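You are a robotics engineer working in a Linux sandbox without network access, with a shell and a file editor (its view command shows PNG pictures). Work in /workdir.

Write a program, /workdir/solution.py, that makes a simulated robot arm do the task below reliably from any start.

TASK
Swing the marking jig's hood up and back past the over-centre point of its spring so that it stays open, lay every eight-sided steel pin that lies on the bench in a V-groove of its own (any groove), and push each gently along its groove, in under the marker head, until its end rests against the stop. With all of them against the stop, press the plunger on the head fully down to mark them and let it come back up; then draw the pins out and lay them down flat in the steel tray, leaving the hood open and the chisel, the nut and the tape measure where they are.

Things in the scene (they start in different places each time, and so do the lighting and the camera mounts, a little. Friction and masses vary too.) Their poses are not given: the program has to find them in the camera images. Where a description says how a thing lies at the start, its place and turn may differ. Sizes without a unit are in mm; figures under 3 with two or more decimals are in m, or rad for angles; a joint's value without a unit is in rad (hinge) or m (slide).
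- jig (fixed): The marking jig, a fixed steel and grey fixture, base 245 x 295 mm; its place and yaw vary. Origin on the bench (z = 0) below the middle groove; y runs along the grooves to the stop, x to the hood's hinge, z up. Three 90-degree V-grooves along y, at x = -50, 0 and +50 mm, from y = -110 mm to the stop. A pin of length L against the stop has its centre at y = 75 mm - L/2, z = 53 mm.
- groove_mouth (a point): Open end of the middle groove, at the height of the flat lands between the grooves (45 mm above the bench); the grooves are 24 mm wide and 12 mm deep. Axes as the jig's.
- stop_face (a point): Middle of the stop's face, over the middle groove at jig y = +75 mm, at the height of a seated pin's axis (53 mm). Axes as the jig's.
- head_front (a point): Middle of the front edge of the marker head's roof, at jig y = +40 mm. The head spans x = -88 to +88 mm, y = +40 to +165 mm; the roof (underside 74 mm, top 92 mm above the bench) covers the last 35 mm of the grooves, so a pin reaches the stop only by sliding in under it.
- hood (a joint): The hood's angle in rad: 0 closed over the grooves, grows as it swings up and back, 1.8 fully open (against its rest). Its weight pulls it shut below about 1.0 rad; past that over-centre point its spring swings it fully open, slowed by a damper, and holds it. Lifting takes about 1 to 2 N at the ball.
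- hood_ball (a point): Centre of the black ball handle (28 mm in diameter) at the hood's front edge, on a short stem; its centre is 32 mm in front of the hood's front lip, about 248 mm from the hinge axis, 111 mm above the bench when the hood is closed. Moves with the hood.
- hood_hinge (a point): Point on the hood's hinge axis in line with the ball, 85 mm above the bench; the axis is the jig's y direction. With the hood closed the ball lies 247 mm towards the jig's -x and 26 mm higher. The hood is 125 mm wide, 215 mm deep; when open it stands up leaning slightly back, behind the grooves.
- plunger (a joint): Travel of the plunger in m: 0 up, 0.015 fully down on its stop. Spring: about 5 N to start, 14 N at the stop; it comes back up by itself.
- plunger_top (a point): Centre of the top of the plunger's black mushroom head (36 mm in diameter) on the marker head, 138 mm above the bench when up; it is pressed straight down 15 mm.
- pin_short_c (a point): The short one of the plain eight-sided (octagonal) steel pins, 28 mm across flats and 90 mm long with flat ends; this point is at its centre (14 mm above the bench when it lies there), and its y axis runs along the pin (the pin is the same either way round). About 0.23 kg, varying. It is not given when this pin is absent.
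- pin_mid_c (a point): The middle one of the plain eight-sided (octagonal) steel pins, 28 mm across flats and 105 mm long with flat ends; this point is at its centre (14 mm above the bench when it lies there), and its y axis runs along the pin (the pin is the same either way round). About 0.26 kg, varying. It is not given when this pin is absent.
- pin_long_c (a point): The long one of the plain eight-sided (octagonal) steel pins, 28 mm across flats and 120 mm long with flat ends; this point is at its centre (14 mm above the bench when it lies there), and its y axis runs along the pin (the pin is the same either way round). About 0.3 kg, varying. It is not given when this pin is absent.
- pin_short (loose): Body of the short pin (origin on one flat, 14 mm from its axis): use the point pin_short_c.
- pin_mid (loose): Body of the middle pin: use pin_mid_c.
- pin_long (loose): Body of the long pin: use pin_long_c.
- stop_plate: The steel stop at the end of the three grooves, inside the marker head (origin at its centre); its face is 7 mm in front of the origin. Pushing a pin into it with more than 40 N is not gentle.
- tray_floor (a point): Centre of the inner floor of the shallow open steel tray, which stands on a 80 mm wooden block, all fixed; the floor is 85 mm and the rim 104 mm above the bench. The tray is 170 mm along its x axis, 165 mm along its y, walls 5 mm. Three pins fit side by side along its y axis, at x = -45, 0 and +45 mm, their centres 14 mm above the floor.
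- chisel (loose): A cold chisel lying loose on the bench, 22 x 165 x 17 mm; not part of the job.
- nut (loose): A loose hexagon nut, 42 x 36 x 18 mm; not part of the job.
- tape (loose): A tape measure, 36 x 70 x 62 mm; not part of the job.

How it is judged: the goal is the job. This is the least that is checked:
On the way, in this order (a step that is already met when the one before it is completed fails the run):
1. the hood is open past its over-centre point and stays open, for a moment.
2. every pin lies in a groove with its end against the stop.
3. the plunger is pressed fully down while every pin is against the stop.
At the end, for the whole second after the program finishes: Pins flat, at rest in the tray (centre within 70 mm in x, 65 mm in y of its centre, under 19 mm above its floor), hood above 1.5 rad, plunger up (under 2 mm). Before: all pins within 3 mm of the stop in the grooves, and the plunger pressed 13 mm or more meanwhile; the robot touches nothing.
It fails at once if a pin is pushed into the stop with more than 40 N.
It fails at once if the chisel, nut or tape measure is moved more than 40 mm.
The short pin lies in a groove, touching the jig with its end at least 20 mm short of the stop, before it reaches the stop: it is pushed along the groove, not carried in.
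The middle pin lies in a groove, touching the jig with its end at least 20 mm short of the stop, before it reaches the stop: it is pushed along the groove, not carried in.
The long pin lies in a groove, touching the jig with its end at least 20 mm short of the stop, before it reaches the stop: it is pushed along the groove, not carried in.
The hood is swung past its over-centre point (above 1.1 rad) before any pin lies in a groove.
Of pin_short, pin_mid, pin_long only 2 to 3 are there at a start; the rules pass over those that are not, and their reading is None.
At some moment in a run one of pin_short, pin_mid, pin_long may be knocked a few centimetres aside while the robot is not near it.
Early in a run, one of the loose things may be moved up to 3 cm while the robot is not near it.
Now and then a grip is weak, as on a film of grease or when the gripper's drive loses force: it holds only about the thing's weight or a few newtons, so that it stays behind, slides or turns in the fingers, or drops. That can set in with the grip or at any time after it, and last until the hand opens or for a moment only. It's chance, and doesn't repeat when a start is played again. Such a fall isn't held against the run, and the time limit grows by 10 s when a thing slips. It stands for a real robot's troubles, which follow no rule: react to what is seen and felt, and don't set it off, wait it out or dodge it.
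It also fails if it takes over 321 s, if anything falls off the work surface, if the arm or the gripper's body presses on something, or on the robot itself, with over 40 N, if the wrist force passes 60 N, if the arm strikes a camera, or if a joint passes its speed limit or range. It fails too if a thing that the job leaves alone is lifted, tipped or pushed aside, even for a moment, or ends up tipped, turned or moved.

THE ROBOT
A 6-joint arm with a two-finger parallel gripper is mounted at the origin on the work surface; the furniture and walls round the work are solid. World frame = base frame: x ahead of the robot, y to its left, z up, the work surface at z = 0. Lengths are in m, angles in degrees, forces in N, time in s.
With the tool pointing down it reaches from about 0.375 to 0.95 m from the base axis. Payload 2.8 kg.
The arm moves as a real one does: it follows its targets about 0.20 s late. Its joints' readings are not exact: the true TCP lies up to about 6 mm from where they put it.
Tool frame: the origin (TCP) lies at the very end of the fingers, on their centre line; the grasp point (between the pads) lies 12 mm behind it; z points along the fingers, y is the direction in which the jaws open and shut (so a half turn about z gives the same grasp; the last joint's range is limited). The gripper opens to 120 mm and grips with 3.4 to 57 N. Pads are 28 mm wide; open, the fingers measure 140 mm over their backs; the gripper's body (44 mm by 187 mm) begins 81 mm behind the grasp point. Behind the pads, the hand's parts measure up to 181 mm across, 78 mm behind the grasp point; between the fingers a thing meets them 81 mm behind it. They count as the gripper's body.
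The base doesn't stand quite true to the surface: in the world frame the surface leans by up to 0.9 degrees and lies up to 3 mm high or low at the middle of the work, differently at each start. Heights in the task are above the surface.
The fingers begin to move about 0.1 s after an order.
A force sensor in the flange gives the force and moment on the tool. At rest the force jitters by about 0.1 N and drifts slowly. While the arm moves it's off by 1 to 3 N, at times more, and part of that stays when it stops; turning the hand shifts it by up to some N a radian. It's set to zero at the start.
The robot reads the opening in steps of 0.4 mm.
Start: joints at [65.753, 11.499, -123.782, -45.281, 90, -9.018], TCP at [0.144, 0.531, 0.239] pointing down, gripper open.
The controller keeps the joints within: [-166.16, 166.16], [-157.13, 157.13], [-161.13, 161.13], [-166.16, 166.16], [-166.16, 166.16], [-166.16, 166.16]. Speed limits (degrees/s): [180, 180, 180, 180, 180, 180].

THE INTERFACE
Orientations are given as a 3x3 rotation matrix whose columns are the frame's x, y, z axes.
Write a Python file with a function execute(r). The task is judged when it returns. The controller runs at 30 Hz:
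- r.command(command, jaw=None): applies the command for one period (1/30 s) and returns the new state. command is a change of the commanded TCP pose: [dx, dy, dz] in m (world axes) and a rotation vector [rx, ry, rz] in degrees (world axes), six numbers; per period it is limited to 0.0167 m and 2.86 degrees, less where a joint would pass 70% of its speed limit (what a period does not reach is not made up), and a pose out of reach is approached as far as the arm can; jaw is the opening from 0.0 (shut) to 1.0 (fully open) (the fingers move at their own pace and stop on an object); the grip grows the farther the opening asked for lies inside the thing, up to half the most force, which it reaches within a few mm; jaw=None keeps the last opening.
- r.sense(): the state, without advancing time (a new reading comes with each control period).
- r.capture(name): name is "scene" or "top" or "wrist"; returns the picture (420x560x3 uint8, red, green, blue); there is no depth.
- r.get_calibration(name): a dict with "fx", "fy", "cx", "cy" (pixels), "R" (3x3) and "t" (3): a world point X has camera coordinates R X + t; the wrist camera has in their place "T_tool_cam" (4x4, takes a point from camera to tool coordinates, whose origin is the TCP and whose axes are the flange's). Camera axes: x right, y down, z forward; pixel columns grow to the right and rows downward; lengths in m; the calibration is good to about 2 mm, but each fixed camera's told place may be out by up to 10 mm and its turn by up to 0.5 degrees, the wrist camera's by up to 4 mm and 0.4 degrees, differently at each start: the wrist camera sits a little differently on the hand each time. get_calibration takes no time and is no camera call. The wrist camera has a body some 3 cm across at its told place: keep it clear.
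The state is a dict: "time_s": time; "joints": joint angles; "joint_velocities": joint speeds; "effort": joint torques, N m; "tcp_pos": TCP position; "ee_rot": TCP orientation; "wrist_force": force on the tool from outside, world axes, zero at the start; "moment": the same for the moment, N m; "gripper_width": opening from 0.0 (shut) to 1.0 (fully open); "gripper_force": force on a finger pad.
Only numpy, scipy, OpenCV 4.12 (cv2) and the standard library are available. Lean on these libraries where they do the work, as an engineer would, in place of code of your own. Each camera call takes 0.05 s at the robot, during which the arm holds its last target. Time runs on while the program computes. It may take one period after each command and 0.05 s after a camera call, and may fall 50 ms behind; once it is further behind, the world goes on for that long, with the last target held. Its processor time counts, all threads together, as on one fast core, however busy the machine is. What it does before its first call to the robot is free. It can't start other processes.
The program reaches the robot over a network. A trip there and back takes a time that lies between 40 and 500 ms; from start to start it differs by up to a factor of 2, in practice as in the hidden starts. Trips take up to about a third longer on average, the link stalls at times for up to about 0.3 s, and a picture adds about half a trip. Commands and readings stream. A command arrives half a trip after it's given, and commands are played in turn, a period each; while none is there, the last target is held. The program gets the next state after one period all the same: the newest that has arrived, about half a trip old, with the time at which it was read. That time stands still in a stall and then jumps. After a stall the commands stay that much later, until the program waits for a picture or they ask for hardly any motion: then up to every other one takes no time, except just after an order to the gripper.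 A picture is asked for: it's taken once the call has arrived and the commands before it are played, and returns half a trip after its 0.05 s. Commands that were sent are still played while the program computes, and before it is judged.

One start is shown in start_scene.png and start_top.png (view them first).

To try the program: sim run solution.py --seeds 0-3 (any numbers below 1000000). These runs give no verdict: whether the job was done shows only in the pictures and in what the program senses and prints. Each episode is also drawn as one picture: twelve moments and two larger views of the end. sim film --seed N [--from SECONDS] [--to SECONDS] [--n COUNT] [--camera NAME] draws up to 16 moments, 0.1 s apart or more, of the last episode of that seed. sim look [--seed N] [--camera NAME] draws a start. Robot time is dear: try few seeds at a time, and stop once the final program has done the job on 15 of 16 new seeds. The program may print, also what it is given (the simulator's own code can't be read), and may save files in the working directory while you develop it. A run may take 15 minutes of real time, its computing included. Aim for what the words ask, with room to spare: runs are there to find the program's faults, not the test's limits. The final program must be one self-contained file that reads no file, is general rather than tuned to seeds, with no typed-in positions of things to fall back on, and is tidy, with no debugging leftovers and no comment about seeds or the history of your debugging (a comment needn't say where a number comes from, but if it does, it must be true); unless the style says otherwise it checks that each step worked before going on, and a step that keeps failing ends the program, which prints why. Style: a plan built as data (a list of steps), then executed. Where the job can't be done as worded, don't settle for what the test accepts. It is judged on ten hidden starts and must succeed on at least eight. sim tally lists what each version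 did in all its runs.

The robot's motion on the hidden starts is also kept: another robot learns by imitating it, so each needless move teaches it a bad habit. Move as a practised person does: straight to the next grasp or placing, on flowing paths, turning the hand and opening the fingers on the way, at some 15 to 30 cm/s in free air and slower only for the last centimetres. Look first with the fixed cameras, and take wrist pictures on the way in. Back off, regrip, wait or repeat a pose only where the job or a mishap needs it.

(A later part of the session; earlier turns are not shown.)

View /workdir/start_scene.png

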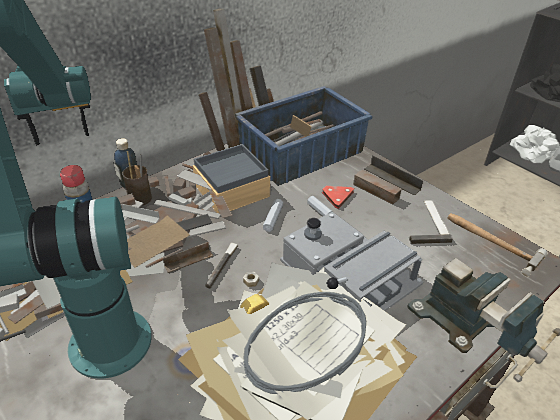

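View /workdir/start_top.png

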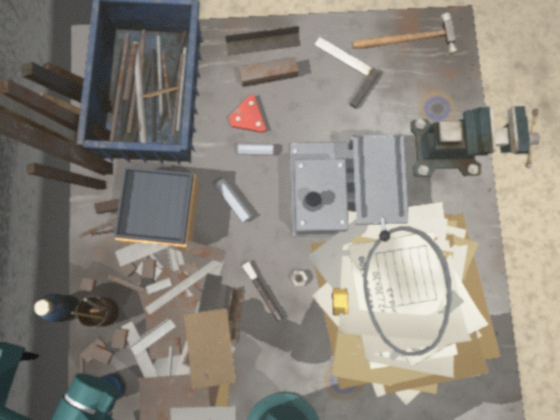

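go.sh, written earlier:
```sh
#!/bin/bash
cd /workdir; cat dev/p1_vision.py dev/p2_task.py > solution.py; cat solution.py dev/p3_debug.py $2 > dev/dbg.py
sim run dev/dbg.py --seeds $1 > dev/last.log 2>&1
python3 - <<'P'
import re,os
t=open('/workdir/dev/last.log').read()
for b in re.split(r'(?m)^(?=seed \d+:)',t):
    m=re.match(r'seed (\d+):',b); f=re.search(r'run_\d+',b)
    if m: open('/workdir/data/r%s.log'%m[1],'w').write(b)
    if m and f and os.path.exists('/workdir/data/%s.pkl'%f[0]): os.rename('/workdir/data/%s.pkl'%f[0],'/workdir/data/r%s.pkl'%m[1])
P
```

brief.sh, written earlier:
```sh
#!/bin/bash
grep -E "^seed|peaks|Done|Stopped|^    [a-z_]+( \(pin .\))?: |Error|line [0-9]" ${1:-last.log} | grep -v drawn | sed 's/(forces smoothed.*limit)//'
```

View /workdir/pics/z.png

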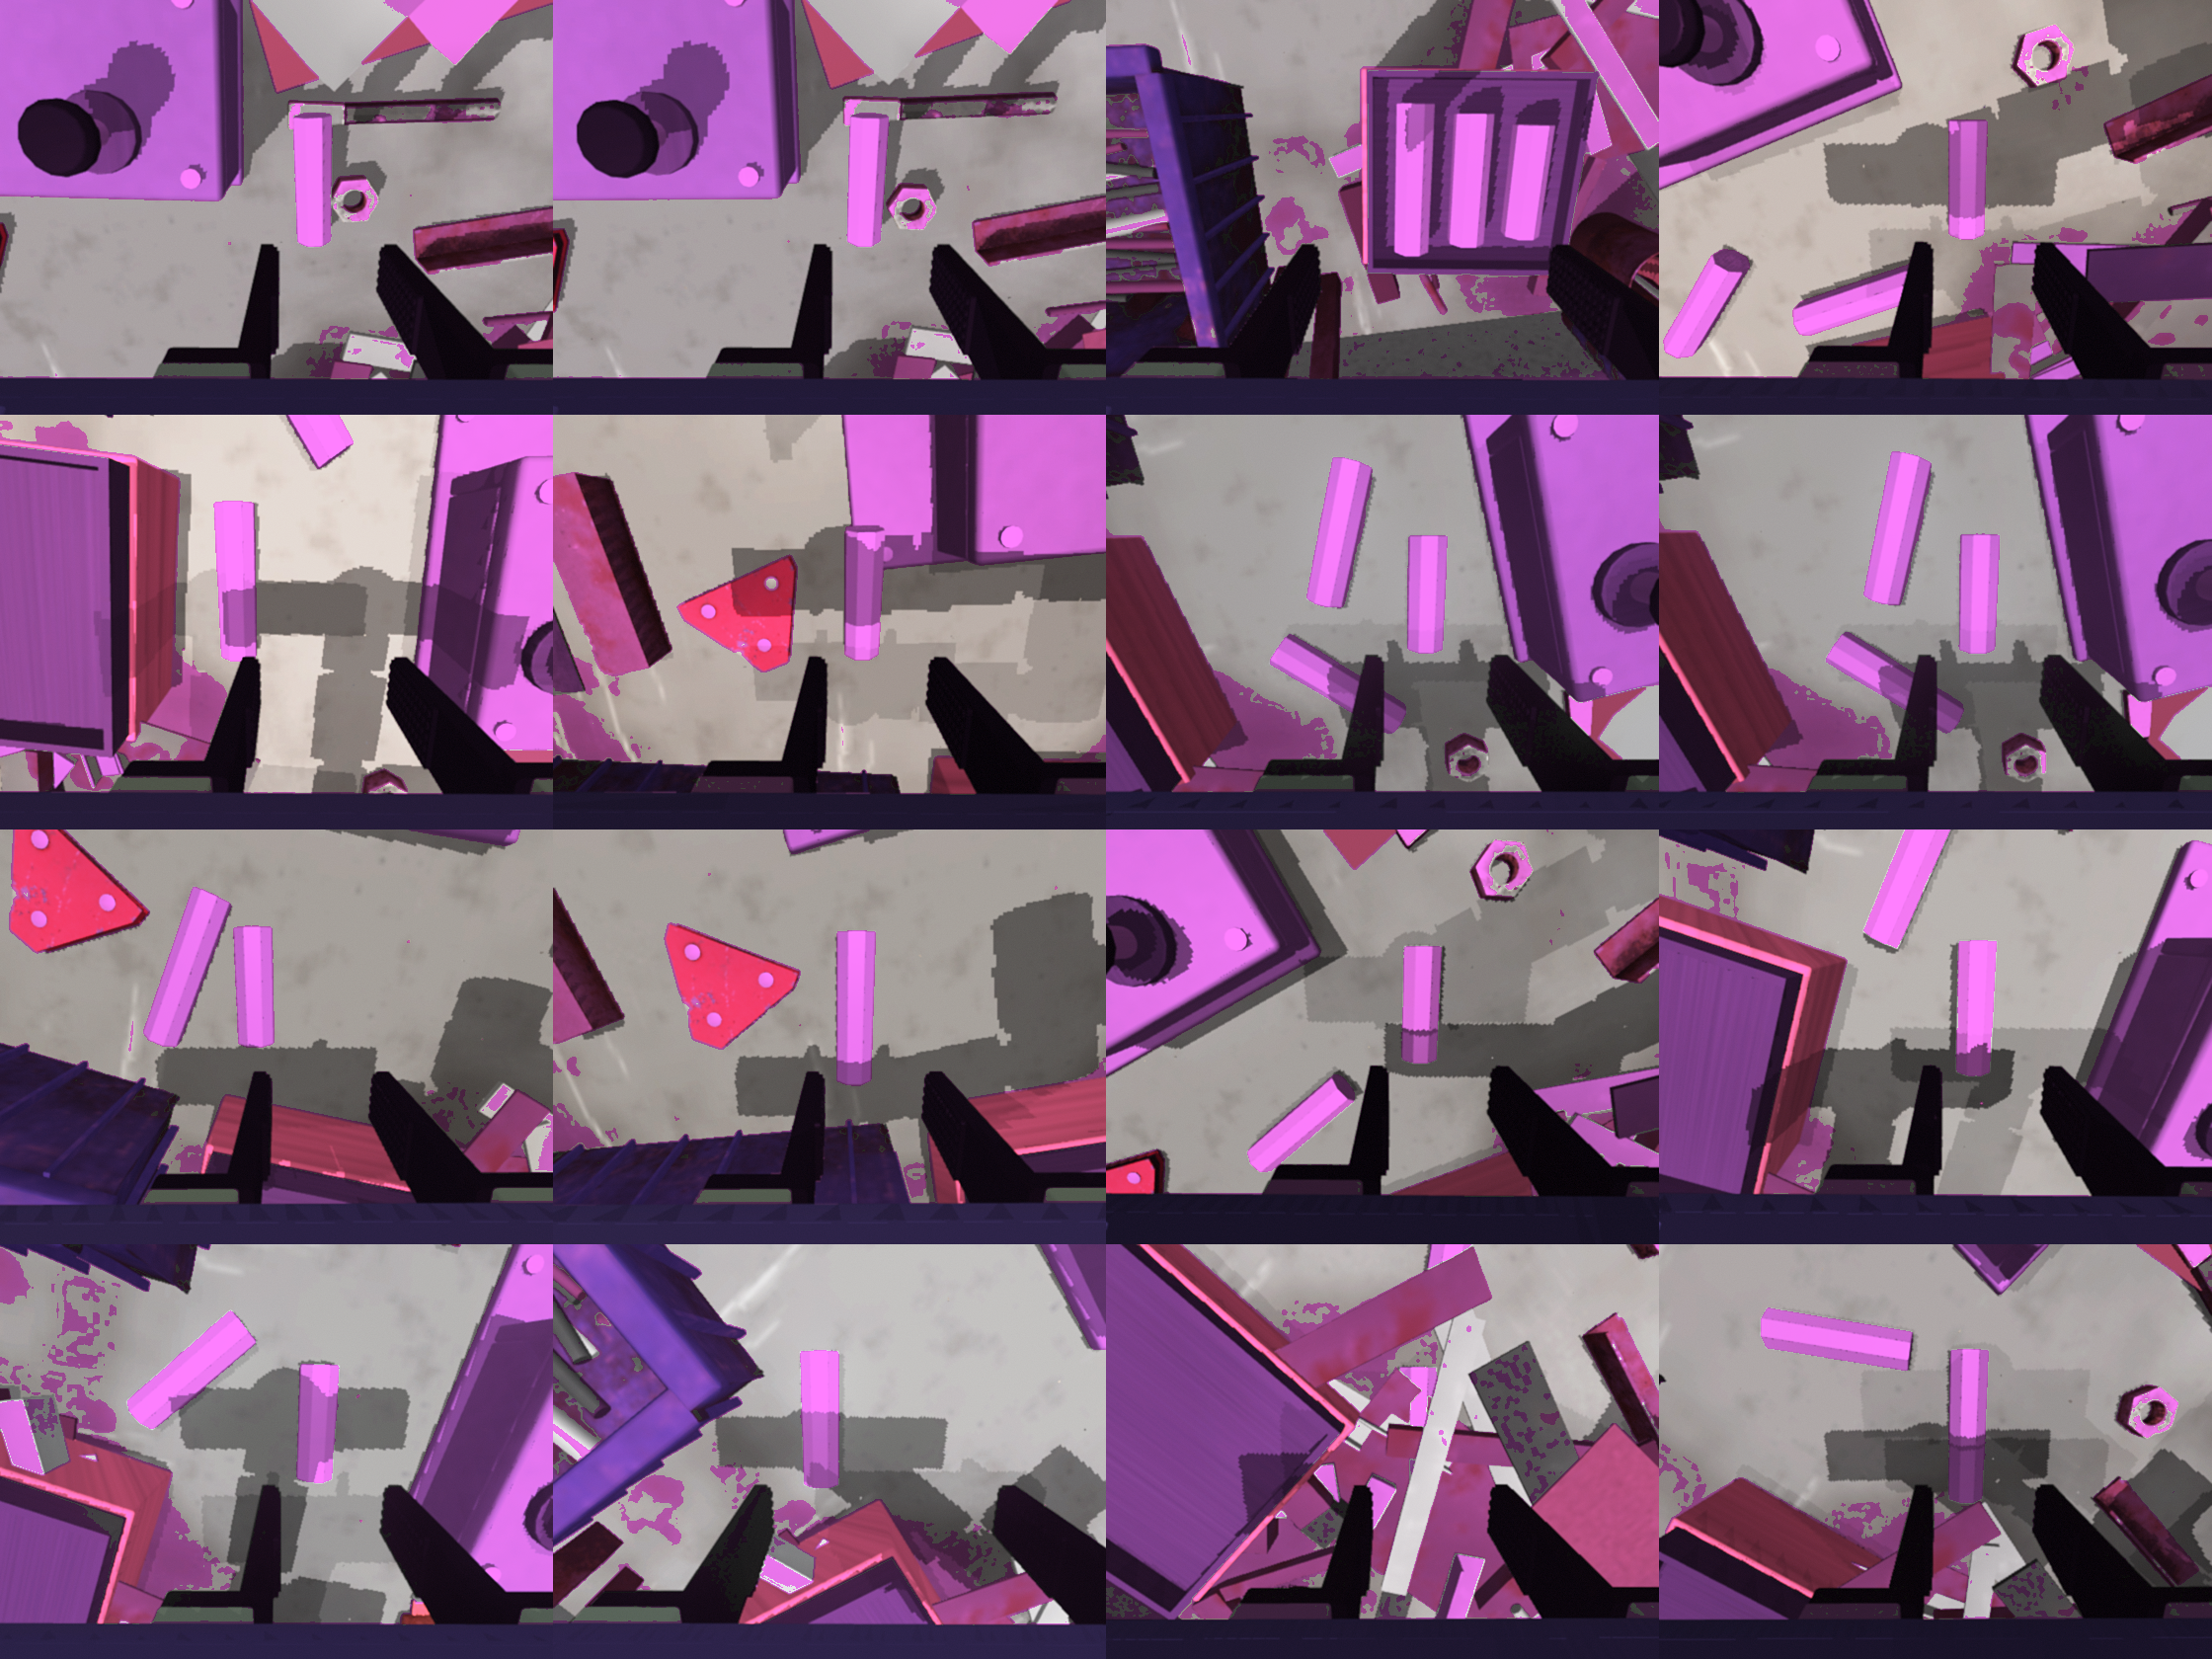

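```bash
cd /workdir/dev && cat > e7.py <<'E'
from ed import *
t('''        shares.append((odd * counted).sum(1) / np.maximum(counted.sum(1), 20))
    return np.maximum(*shares)''','''        widths.append((odd * counted).mean(1) * across[:, -1])
    return np.minimum(np.maximum(*widths) / 0.013, 1)''')
t('    shares = []\n    for side','    widths = []\n    for side')
E
python3 e7.py; ./go.sh 2,6,17,30; ./brief.sh; grep -h "pins 2\|pins 3\|init" last.log | cut -c1-170; grep picture last.log
```

```text
seed 2: ran (97.65 s, 2.13 s of it while the program computed)
  peaks : {'wrist_N': 47.7, 'joint_speed': 0.43}
    lay_in_tray (pin 3): the hand met something on its way.
    Done: 3 pins marked and laid in the tray.
seed 6: ran (81.22 s, 2.63 s of it while the program computed)
  peaks : {'wrist_N': 29.47, 'joint_speed': 0.55}
    take (pin 1): the hand met something on its way.
    take (pin 1): the pin cannot be found.
    Done: 2 pins marked and laid in the tray.
seed 17: ran (93.71 s, 1.83 s of it while the program computed)
  peaks : {'wrist_N': 28.71, 'joint_speed': 0.29}
    Done: 3 pins marked and laid in the tray.
seed 30: ran (92.37 s, 1.58 s of it while the program computed)
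  peaks : {'wrist_N': 31.34, 'joint_speed': 0.29}
    Done: 3 pins marked and laid in the tray.
       0.0 init 2 cpu 1.12
      14.1   pins 2 0.45 [381.  203.5  14.3   0.   -0.   92.5] 90 cpu 0.77
      16.9   pins 3 0.24 [386.3 202.   17.1  -0.    0.1  93.5] 90 cpu 0.30
       0.0 init 2 cpu 1.09
      14.5   pins 2 0.31 [352.9 226.4   5.6  -0.    0.1  73.9] 90; 0.27 [368.2 198.   17.5   0.1  -0.1  86.9] 90 cpu 0.91
      17.7   pins 3 0.13 [348.7 229.3   4.    0.    0.3  75.7] 90 cpu 0.24
      23.9   pins 2 0.22 [348.4 215.1  17.3   0.   -0.1  86.9] 120 cpu 0.61
       0.0 init 3 cpu 1.01
       0.0 init 3 cpu 0.93
seed 2 drawn, picture: /workdir/pics/film_97_2.png
seed 6 drawn, picture: /workdir/pics/film_97_6.png
seed 17 drawn, picture: /workdir/pics/film_97_17.png
seed 30 drawn, picture: /workdir/pics/film_97_30.png
```

```bash
cd /workdir/dev && python3 show.py 6 12 25; cut -c1-150 ../data/r6.log | head -30; python3 bump.py 6 19.3 20.8 2; cut -c1-150 ../data/r2.log | tail -32
```

View /workdir/pics/z.png

```text
seed 6: ran (81.22 s, 2.63 s of it while the program computed)
  peaks (forces smoothed over 0.04 s; joint_speed as a share of its limit): {'wrist_N': 29.47, 'joint_speed': 0.55}
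  printed:
    run_1799221189540
       0.0   align SHUT_JIG [ 581.4 -197.5   -0.     0.    -0.    -1.8] 0.82 cpu 0.35
       0.0   align TRAY [541.2 307.1  -0.   -0.   -0.   -2.3] 0.81 cpu 0.04
       0.0   align CRATE [653.  213.5   0.    0.    0.   -3.4] 0.86 cpu 0.03
       0.0 init 2 cpu 1.09
       4.8   align SHUT_JIG [ 572.9 -195.1   -2.4   -0.6    0.7   -2.1] 0.74 cpu 0.12
       4.8 survey_jig done ()
      10.4   hood 1.38
      10.4 open_hood done ()
      14.5   pins 2 0.31 [352.9 226.4   5.6  -0.    0.1  73.9] 90; 0.27 [368.2 198.   17.5   0.1  -0.1  86.9] 90 cpu 0.91
      14.5 find_covered_pins done ()
      14.5   grasp (array([ -0.,   0.,  -5.,   0.,   0., 180.]), np.float64(0.06)) cpu 0.00
      17.7   pins 3 0.13 [348.7 229.3   4.    0.    0.3  75.7] 90 cpu 0.24
      17.7   grasp (array([ -0.,   6.,  -5.,   0.,   0., 180.]), np.float64(0.07200000000000001)) cpu 0.01
    take (pin 1): the hand met something on its way.
      23.9   pins 2 0.22 [348.4 215.1  17.3   0.   -0.1  86.9] 120 cpu 0.61
    take (pin 1): the pin cannot be found.
      24.9   grasp (array([  0.,   0.,  -5.,  -5.,   0., 180.]), np.float64(0.042)) cpu 0.01
      26.8   pins 1 0.75 [629.2  24.1  12.4   0.    0.  177.1] 105 cpu 0.16
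      26.8   grasp (array([  0.,   0.,  -5.,  -5.,   0., 180.]), np.float64(0.042)) cpu 0.01
      29.0 take done (0,)
      29.0   route 3 cpu 0.10
      31.9     held 0.76
      31.9   grip [ 0.9 -0.  -8.   4.7 -1.3  0.1]
      31.9   align OPEN_JIG [ 573.  -194.3   -2.7   -0.6    0.7   -2.4] 0.49 cpu 0.03
      34.0   feel [ -0.3 -22.6  46.6] [-5.5 -4.1  3.9]
      34.3 lay_in_groove done (0,)
19.35 [339.  229.8  18.2] [  -0.3   -0.7 -104.1] F [-4.3 -5.5 -0.7] M [-1.2  2.7  1.7] w 72 g 0 
19.42 [339.3 229.6  14.4] [  -0.3   -0.7 -104.1] F [-1.1 -4.9  1.1] M [-0.7  0.2  1.7] w 72 g 0 
19.48 [340.3 229.9  16.4] [  -0.1   -0.6 -104.1] F [-3.3 -5.1  0.3] M [-1.7  1.5  1.9] w 72 g 0 
19.55 [344.5 231.6  22.9] [   0.4   -0.2 -104.1] F [-1.2 -5.5  1.2] M [-1.6  0.1  1.8] w 72 g 0 
19.62 [345.8 232.3  27.2] [   0.6   -0.1 -104.1] F [-1.7 -4.5  1.3] M [-0.8  0.6  1.9] w 72 g 0 
19.68 [345.6 231.6  29.3] [   0.7   -0.2 -104.1] F [-1.8 -4.9  1.2] M [-1.5  0.6  1.6] w 72 g 0 
19.75 [344.9 231.2  30.1] [   0.6   -0.3 -104.1] F [-2.3 -4.7  1.5] M [-1.2  1.1  1.7] w 72 g 0 
19.82 [344.5 230.9  30.5] [   0.6   -0.3 -104.1] F [-2.6 -4.7  1. ] M [-1.   1.1  1.8] w 72 g 0 
19.88 [344.4 230.4  30.6] [   0.6   -0.4 -104.1] F [-2.4 -4.6  1. ] M [-1.2  0.9  1.6] w 72 g 0 
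19.95 [344.1 230.2  30.7] [   0.5   -0.4 -104.1] F [-2.2 -4.4  0.6] M [-1.2  0.9  1.7] w 72 g 0 
20.02 [343.9 229.9  31.1] [   0.5   -0.4 -104.1] F [-2.5 -4.2  1. ] M [-1.   0.8  1.7] w 72 g 0 
20.08 [343.5 229.7  32.6] [   0.4   -0.5 -104.1] F [-2.5 -4.2 -0. ] M [-1.3  0.9  1.7] w 72 g 0 
20.15 [343.2 229.6  36.1] [   0.4   -0.5 -104.1] F [-2.2 -3.9  0.4] M [-1.2  0.9  1.6] w 72 g 0 
20.15 [343.2 229.6  36.1] [   0.4   -0.5 -104.1] F [-2.2 -3.9  0.4] M [-1.2  0.9  1.6] w 72 g 0 
20.15 [343.2 229.6  36.1] [   0.4   -0.5 -104.1] F [-2.2 -3.9  0.4] M [-1.2  0.9  1.6] w 72 g 0 
20.35 [344.4 230.2  60.3] [   0.6   -0.4 -104.1] F [-3.2 -4.1  0.9] M [-1.3  0.9  1.9] w 72 g 0 
20.42 [345.  230.3  66.5] [   0.7   -0.3 -104.1] F [-2.1 -4.3  1.6] M [-1.2  0.9  1.8] w 72 g 0 
20.48 [344.4 230.1  69.2] [   0.6   -0.3 -104.1] F [-2.6 -4.7  0.8] M [-1.2  0.8  1.9] w 72 g 0 
20.55 [342.8 229.3  72.1] [   0.3   -0.6 -104.1] F [-2.7 -5.7  0.1] M [-1.6  1.3  2. ] w 72 g 0 
20.62 [342.6 229.3  79.3] [   0.3   -0.6 -104.1] F [-3.2 -5.4 -0.5] M [-1.8  0.6  1.8] w 72 g 0 J80
20.68 [342.8 229.5  88.9] [   0.3   -0.6 -104.1] F [-3.5 -4.6 -0.6] M [-1.4  0.7  1.8] w 72 g 0 
20.75 [342.6 229.3  99.4] [   0.3   -0.6 -104.1] F [-2.7 -5.1  1. ] M [-1.4  0.7  1.9] w 72 g 0 
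      65.2   route 3 cpu 0.09
      69.1     held 0.66
      69.1   grip [ 1.3 -0.1 -5.7  0.1  0.1 -0.2]
      69.1   align TRAY [522.2 315.4  -1.    0.6   0.3  -7.7] 0.82 cpu 0.10
      71.4   feel ('tray', array([46.8,  1.8, 95. ])) [-3.4  0.7  3.3]
      71.7 lay_in_tray done (0,)
      71.7   grasp (array([16., -0., -5., -0.,  0., -0.]), np.float64(0.038)) cpu 0.01
      75.8 take done (1,)
      75.8 draw_out done (1,)
      75.8   route 3 cpu 0.10
      79.7     held 0.59
      79.7   grip [-14.3  -0.2  -5.1   2.2  -0.2  -0.1]
      81.6   feel ('tray', array([-43.6, -14. ,  96.4])) [-2.4 -0.1  4.1]
      81.8 lay_in_tray done (1,)
      81.8   grasp (array([ 8., -0., -5.,  0.,  0., -0.]), np.float64(0.038)) cpu 0.00
      86.0 take done (2,)
      86.0 draw_out done (2,)
      86.0   route 3 cpu 0.12
      89.7     held 0.60
      89.7   grip [-7.1 -0.1 -5.1  1.5 -0.4 -0.2]
    lay_in_tray (pin 3): the hand met something on its way.
      91.4 draw_out done (2,)
      92.3     held 0.57
      92.3   grip [-7.  -0.2 -5.3  2.1 -0.3 -0.3]
      94.2   feel ('tray', array([ 1.1, -7.2, 95.9])) [-3.9 -0.3  3.6]
      94.5 lay_in_tray done (2,)
      95.8   align pin [564.8 309.1  98.3  -0.2   0.4 -93.6] 0.66 cpu 0.10
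      95.8   align pin [480.8 321.3 100.   -0.3   0.9 -97.7] 0.81 cpu 0.01
      95.8   align pin [524.8 314.6  99.5  -0.3   1.2 -97.6] 0.87 cpu 0.02
      95.8   hood 1.8
      95.8 inspect done ()
    Done: 3 pins marked and laid in the tray.
```

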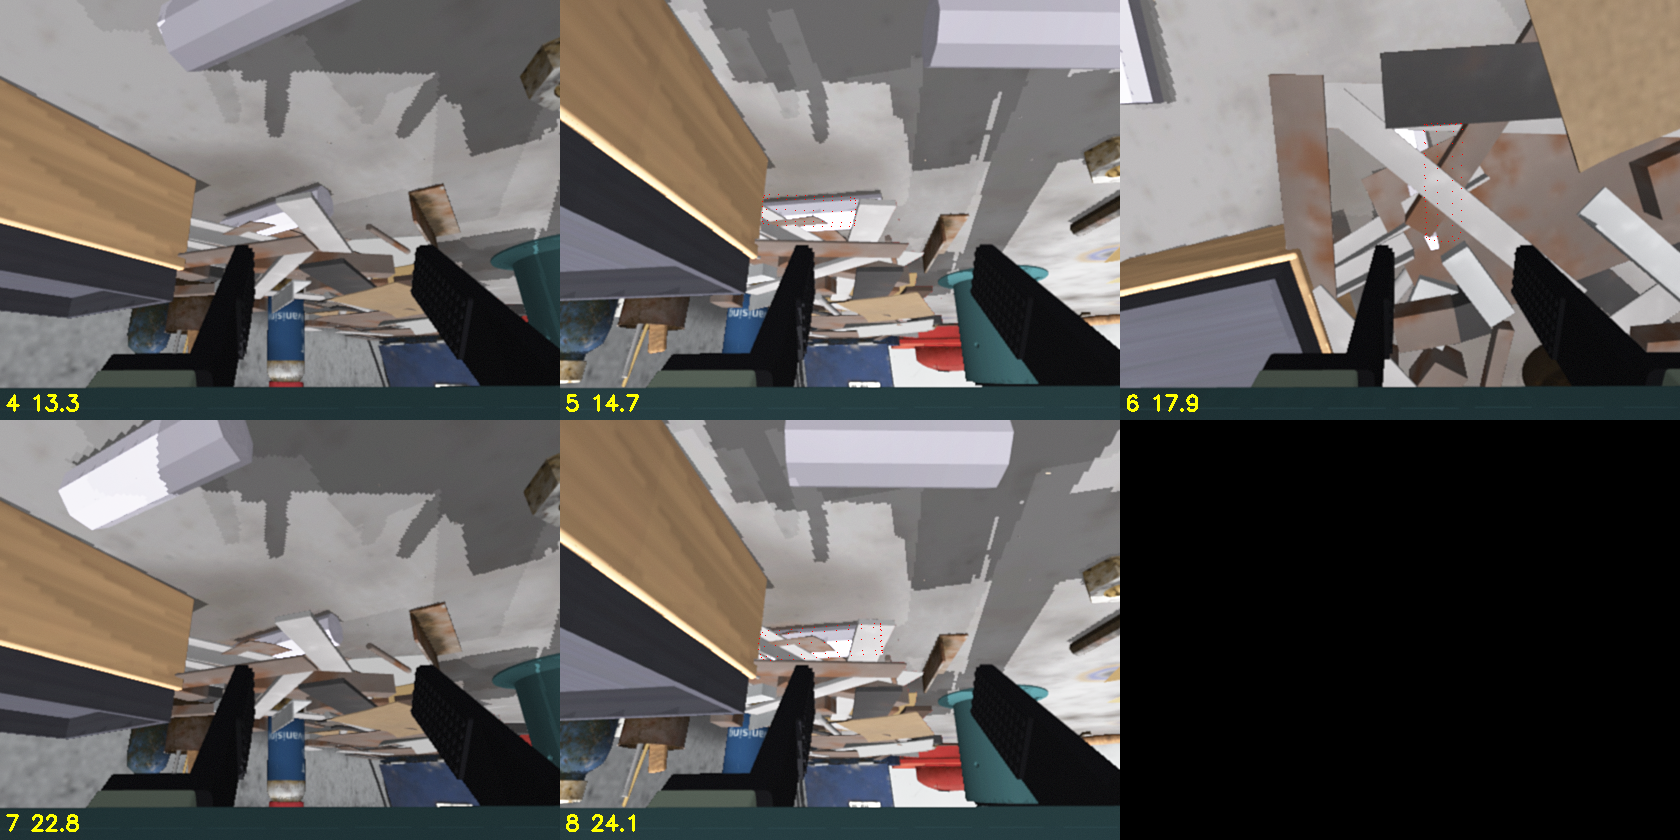

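```bash
cd /workdir/dev && cat t4.py | head -30; cat > t11.py <<'E'
exec(open('p1_vision.py').read()+open('p2_task.py').read())
import pickle
from util import save,grid
def cases():
    for seed in (6,2,7,14,1,13,10):
        L=pickle.load(open('../data/r%s.pkl'%seed,'rb')); P=L['pics']
        i0,cam,_,_,J=[e for e in L['ev'] if e[2]=='SHUT_JIG' and P[e[0]][0]=='wrist'][0]
        s=P[i0][3]; mount=np.linalg.inv(pose(s['tcp_pos'],s['ee_rot']))@cam
        top={e[2]:e[4] for e in L['ev'] if P[e[0]][0]=='top' and e[0]==1}
        sc=Scene.__new__(Scene); sc.jig=J; C=J@np.linalg.inv(top['SHUT_JIG']); sc.tray=C@top['TRAY']; sc.crate=C@top.get('CRATE',pose((.65,.213,0))); sc.hood=1.8
        tv=View(P[1][1],P[1][2],np.linalg.inv(pose(P[1][2]['t'],P[1][2]['R']))); sc.pins=[Pin(C@T) for T in find_plain_pins(tv,sc.on_free_bench)]
        def view(i):
            s=P[i][3]; hand=pose(s['tcp_pos'],s['ee_rot']); v=View(P[i][1],P[i][2],hand@mount)
            for b in hand_boxes(s['gripper_width']*.12): v.cover(apply(hand,box_corners(b)))
            return v
        low=[i for i,p in enumerate(P) if p[0]=='wrist' and p[3]['ee_rot'][2][2]>-.8]
        for a in low[::2]: yield seed,sc,[view(a),view(a+1)],view(a+2) if seed not in(13,10) and a==low[0] else None
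if __name__=='__main__':
    rows=[]
    for seed,sc,lows,hov in cases():
        row=[]
        for v in lows+[hov or lows[0]]:
            c=v.project(np.array([.37,.205,.014])).astype(int); x0=int(np.clip(c[0]-110,0,340)); y0=int(np.clip(c[1]-60,0,300))
            im=v.image[y0:y0+120,x0:x0+220].astype(np.uint8); b=cv2.applyColorMap(np.uint8(np.clip(v.blueness[y0:y0+120,x0:x0+220]/.1,0,1)*255),cv2.COLORMAP_JET)[...,::-1]
            row+= [im,b]
        rows.append(cv2.resize(np.hstack(row),None,fx=1.6,fy=1.6,interpolation=cv2.INTER_CUBIC))
    save('z',np.vstack(rows))
E
python3 t11.py
```

View /workdir/pics/z.png

```text
exec(open('p1_vision.py').read()+open('p2_task.py').read())
from util import load
import time
np.set_printoptions(precision=0,suppress=True)
def desc(T): return np.r_[T[:3,3]*1e3,Rotation.from_matrix(T[:3,:3]).as_euler('xyz',degrees=True)]
for i in range(56):
    d=load(i); c=d['ctop']; sc=Scene(View(d['top'],c,np.linalg.inv(pose(c['t'],c['R'])))); sc.hood=1.8
    while sc.pins:
        p=sc.pins[0]; t0=time.process_time()
        try:
            g,o=sc.plan_grasp(p,hand_at(sc.jig,mm(0,0,100),-90),.007); e=desc(np.linalg.inv(sc.facing(p,hand_at(sc.jig,mm(0,0,100),-90)))@g@FACE_DOWN)
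            if abs(e-[0,0,-4,0,0,0]).max()>.1: print(i,p.pose[:2,3]*1e3,e,round(o*1e3),'room %.0f'%(sc.room(g[None],hand_points(o),sc.others(p))[0]*1e3),sc.standoff(g,o)*1e3,'%.2f'%(time.process_time()-t0))
        except Mishap as m: print(i,p.pose[:2,3]*1e3,m)
        sc.pins.pop(0)
```

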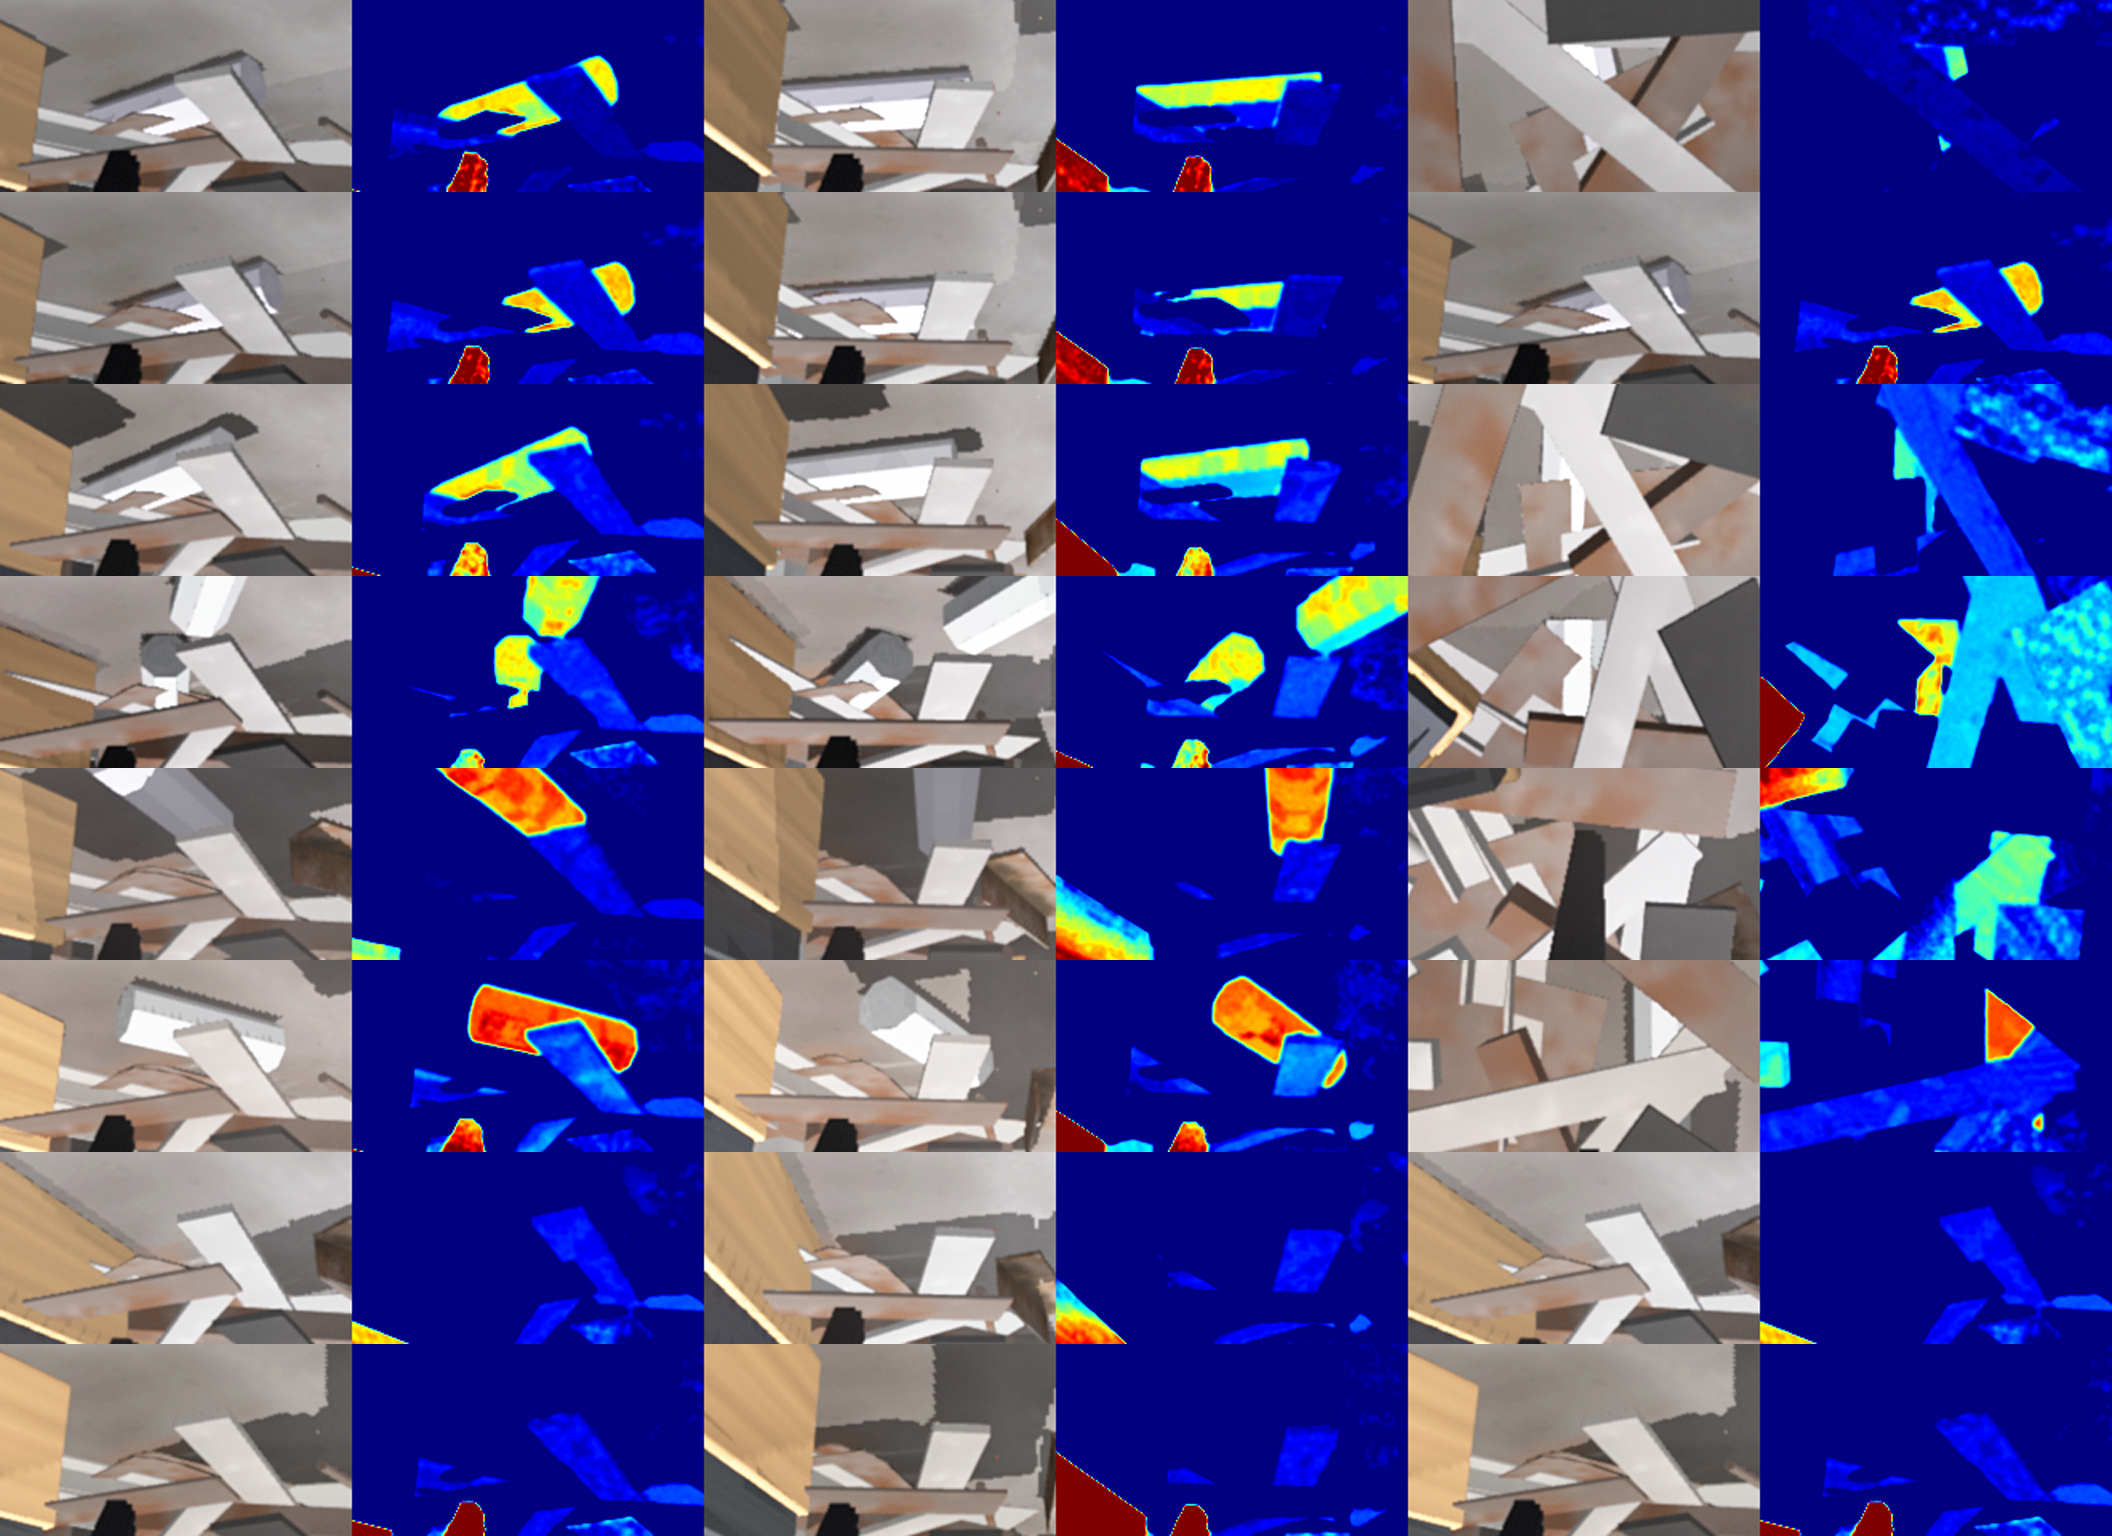

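```bash
cd /workdir/dev && cat > e8.py <<'E'
from ed import *
v('''def separate(sightings):''','''def steel_seen(view, length, poses):
    """For each pose, how much of a pin's surface has the colour of steel, as a share of a whole pin's outline."""
    sides = FLAT_NORMALS * PIN_RADIUS + np.outer(np.linspace(-0.44, 0.44, 9), (length, 0, 0))[:, None]
    ends = FLAT_NORMALS[::2] * 0.009 + np.outer((-0.5, 0.5), (length, 0, 0))[:, None]
    areas = np.vstack([np.tile(FLAT_NORMALS * 0.0116 * length / 9, (9, 1)), np.repeat([(-1, 0, 0), (1, 0, 0)], 4, 0) * 160e-6])
    eyes = np.einsum("nij,ni->nj", poses[:, :3, :3], view.eye - poses[:, :3, 3])
    shown = np.maximum(eyes @ areas.T, 0) / np.linalg.norm(eyes, axis=1, keepdims=True)
    pixel = view.pixel(view.project(apply_each(poses, np.vstack([*sides, *ends]))))
    steel = np.clip((view.blueness - 0.03) / 0.02, 0, 1) * view.clear
    return (shown * steel.take(pixel)).sum(1) / (PIN_LENGTHS[1] * 2 * PIN_RADIUS)


def find_covered_pin(views, guesses, lengths):
    """The level pose, near one of the guesses, that best explains the bits of steel and edges that show."""
    def score(length, poses, tolerance):
        return np.mean([steel_seen(view, length, poses) + view.match(pin_edges(length), poses, tolerance)
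                        for view in views], 0) / 2

    rough = guesses[sum(steel_seen(view, lengths[0], guesses) for view in views).argmax()]
    sightings = []
    for length in lengths:
        T = rough
        for moves, tolerance in ((nudges(span(32, 4), span(9, 3), yaw=span(15, 3)), 5),
                                 (nudges(span(4, 2), span(3, 1.5), span(3, 3), yaw=span(3, 1.5)), 3)):
            scores = score(length, T @ moves, tolerance)
            T = T @ moves[scores.argmax()]
        sightings.append(Sighting(scores.max(), T, length))
    return max(sightings, key=by_score)


def separate(sightings):''')
E
python3 e8.py; cat > t12.py <<'E'
src=open('t11.py').read().split("if __name__")[0]; exec(src)
import time
np.set_printoptions(precision=0,suppress=True)
def desc(T): return np.r_[T[:3,3]*1e3,heading(T)]
rows=[]
def more():
    yield from cases()
    for seed in (24,22,5):
        D=pickle.load(open('../data/v%d.pkl'%seed,'rb')); print(type(D), len(D), [type(x) for x in (D[4] if isinstance(D,list) else D.values())] if 1 else 0); return
for seed,sc,lows,hov in more():
    t0=time.process_time()
    for v in lows:
        v.cover(apply(sc.tray,box_corners(TRAY_BOX)))
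        for p in sc.pins: v.cover(apply(p.pose,box_corners(p.box+np.outer((-1,1),mm(14,5,5)))))
    g=pose(sc.scrap_corner()+mm(30,-15,0),sc.jig[:3,:3])@nudges(span(108,9),span(108,9),yaw=range(0,180,20))
    g=g[sc.on_free_bench(g[:,:3,3])]; g=g[sc.resting(None)(g,.09)]
    s=find_covered_pin(lows,g,PIN_LENGTHS)
    print(seed,len(g),'%.2f'%s.score,desc(s.pose),s.length,['%.2f'%steel_seen(v,s.length,s.pose[None])[0] for v in lows],'%.2f'%(time.process_time()-t0),end=' ')
    if hov:
        s2=find_covered_pin(lows+[hov],s.pose[None],PIN_LENGTHS); print('|','%.2f'%s2.score,desc(s2.pose),s2.length,end='')
    print()
    row=[]
    for v in lows+[hov or lows[0]]:
        c=v.project(np.array([.38,.19,.014])).astype(int); x0=int(np.clip(c[0]-110,0,340)); y0=int(np.clip(c[1]-60,0,300))
        im=cv2.resize(v.image.astype(np.uint8),None,fx=2,fy=2); e=pin_edges(s.length)
        for u in v.project(apply(s.pose,e.points[e.visible(local(s.pose,v.eye)[None])[0]])): cv2.circle(im,tuple((u*2+1).astype(int).tolist()),1,(255,0,0),-1)
        row.append(im[2*y0:2*y0+240,2*x0:2*x0+440])
    rows.append(np.hstack(row))
save('z',np.vstack(rows))
E
python3 t12.py; cat t3.py | head -20
```

View /workdir/pics/z.png

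```text
6 3785 0.50 [355. 220.  10.  88.] 0.12 ['0.57', '0.42'] 1.96 | 0.35 [355. 220.  10.  88.] 0.12
6 3785 0.39 [335. 213.  10.  90.] 0.105 ['0.42', '0.19'] 1.49 
2 3977 0.50 [384. 212.  14.  87.] 0.105 ['0.49', '0.43'] 1.53 | 0.36 [381. 212.  11.  87.] 0.105
7 2887 0.36 [355. 228.  15. 138.] 0.105 ['0.22', '0.31'] 1.12 | 0.34 [361. 224.  15. 135.] 0.09
14 3943 0.68 [434. 157.  10. 170.] 0.09 ['0.67', '0.57'] 1.29 | 0.63 [434. 157.  10. 170.] 0.09
1 4130 0.57 [388. 171.  13.  23.] 0.09 ['0.66', '0.46'] 1.30 | 0.44 [388. 171.  13.  25.] 0.09
13 3289 0.09 [447.  26.  10. 106.] 0.09 ['0.10', '0.00'] 1.26 
10 3854 0.09 [307.  61.  11.  -3.] 0.09 ['0.00', '0.00'] 1.28 
from t_top import *
np.set_printoptions(precision=1,suppress=True)
ims=[]
for i in range(56):
    d=load(i); v=fixed(d['top'],d['ctop']); J,_=find_jig(v); Tr,_=find_tray(v); C,s=find_crate(v)
    free=lambda c: box_distance(PIN_AREA,c)<0 and box_distance(BASE_BOX,local(J,c))>.008 and box_distance(TRAY_BOX,local(Tr,c))>.008
    out=[]
    for p in find_plain_pins(v,free):
        body=apply(p,mm(*product((-22,0,22),span(94,4),[86])))
        r=box_distance(CRATE_BOX,local(C,body)).min()
        if r<.008: out.append((local(C,p[:3,3])[:2]*1e3,round((heading(p)-heading(C)+90)%180-90),round(r*1e3)))
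    print(i,C[:2,3]*1e3,round(heading(C),1),round(s,2),out)
    im=cv2.resize(d['top'],None,fx=2,fy=2); draw(im,v,CRATE,C,(255,0,0)); ims.append(im[:400,100:600])
save('z',grid(ims[:8],4))
Traceback (most recent call last):
  File "/workdir/dev/t12.py", line 10, in <module>
    for seed,sc,lows,hov in more():
                            ~~~~^^
  File "/workdir/dev/t12.py", line 9, in more
    D=pickle.load(open('../data/v%d.pkl'%seed,'rb')); print(type(D), len(D), [type(x) for x in (D[4] if isinstance(D,list) else D.values())] if 1 else 0); return
                                                                                                                                ^^^^^^^^
AttributeError: 'tuple' object has no attribute 'values'
```

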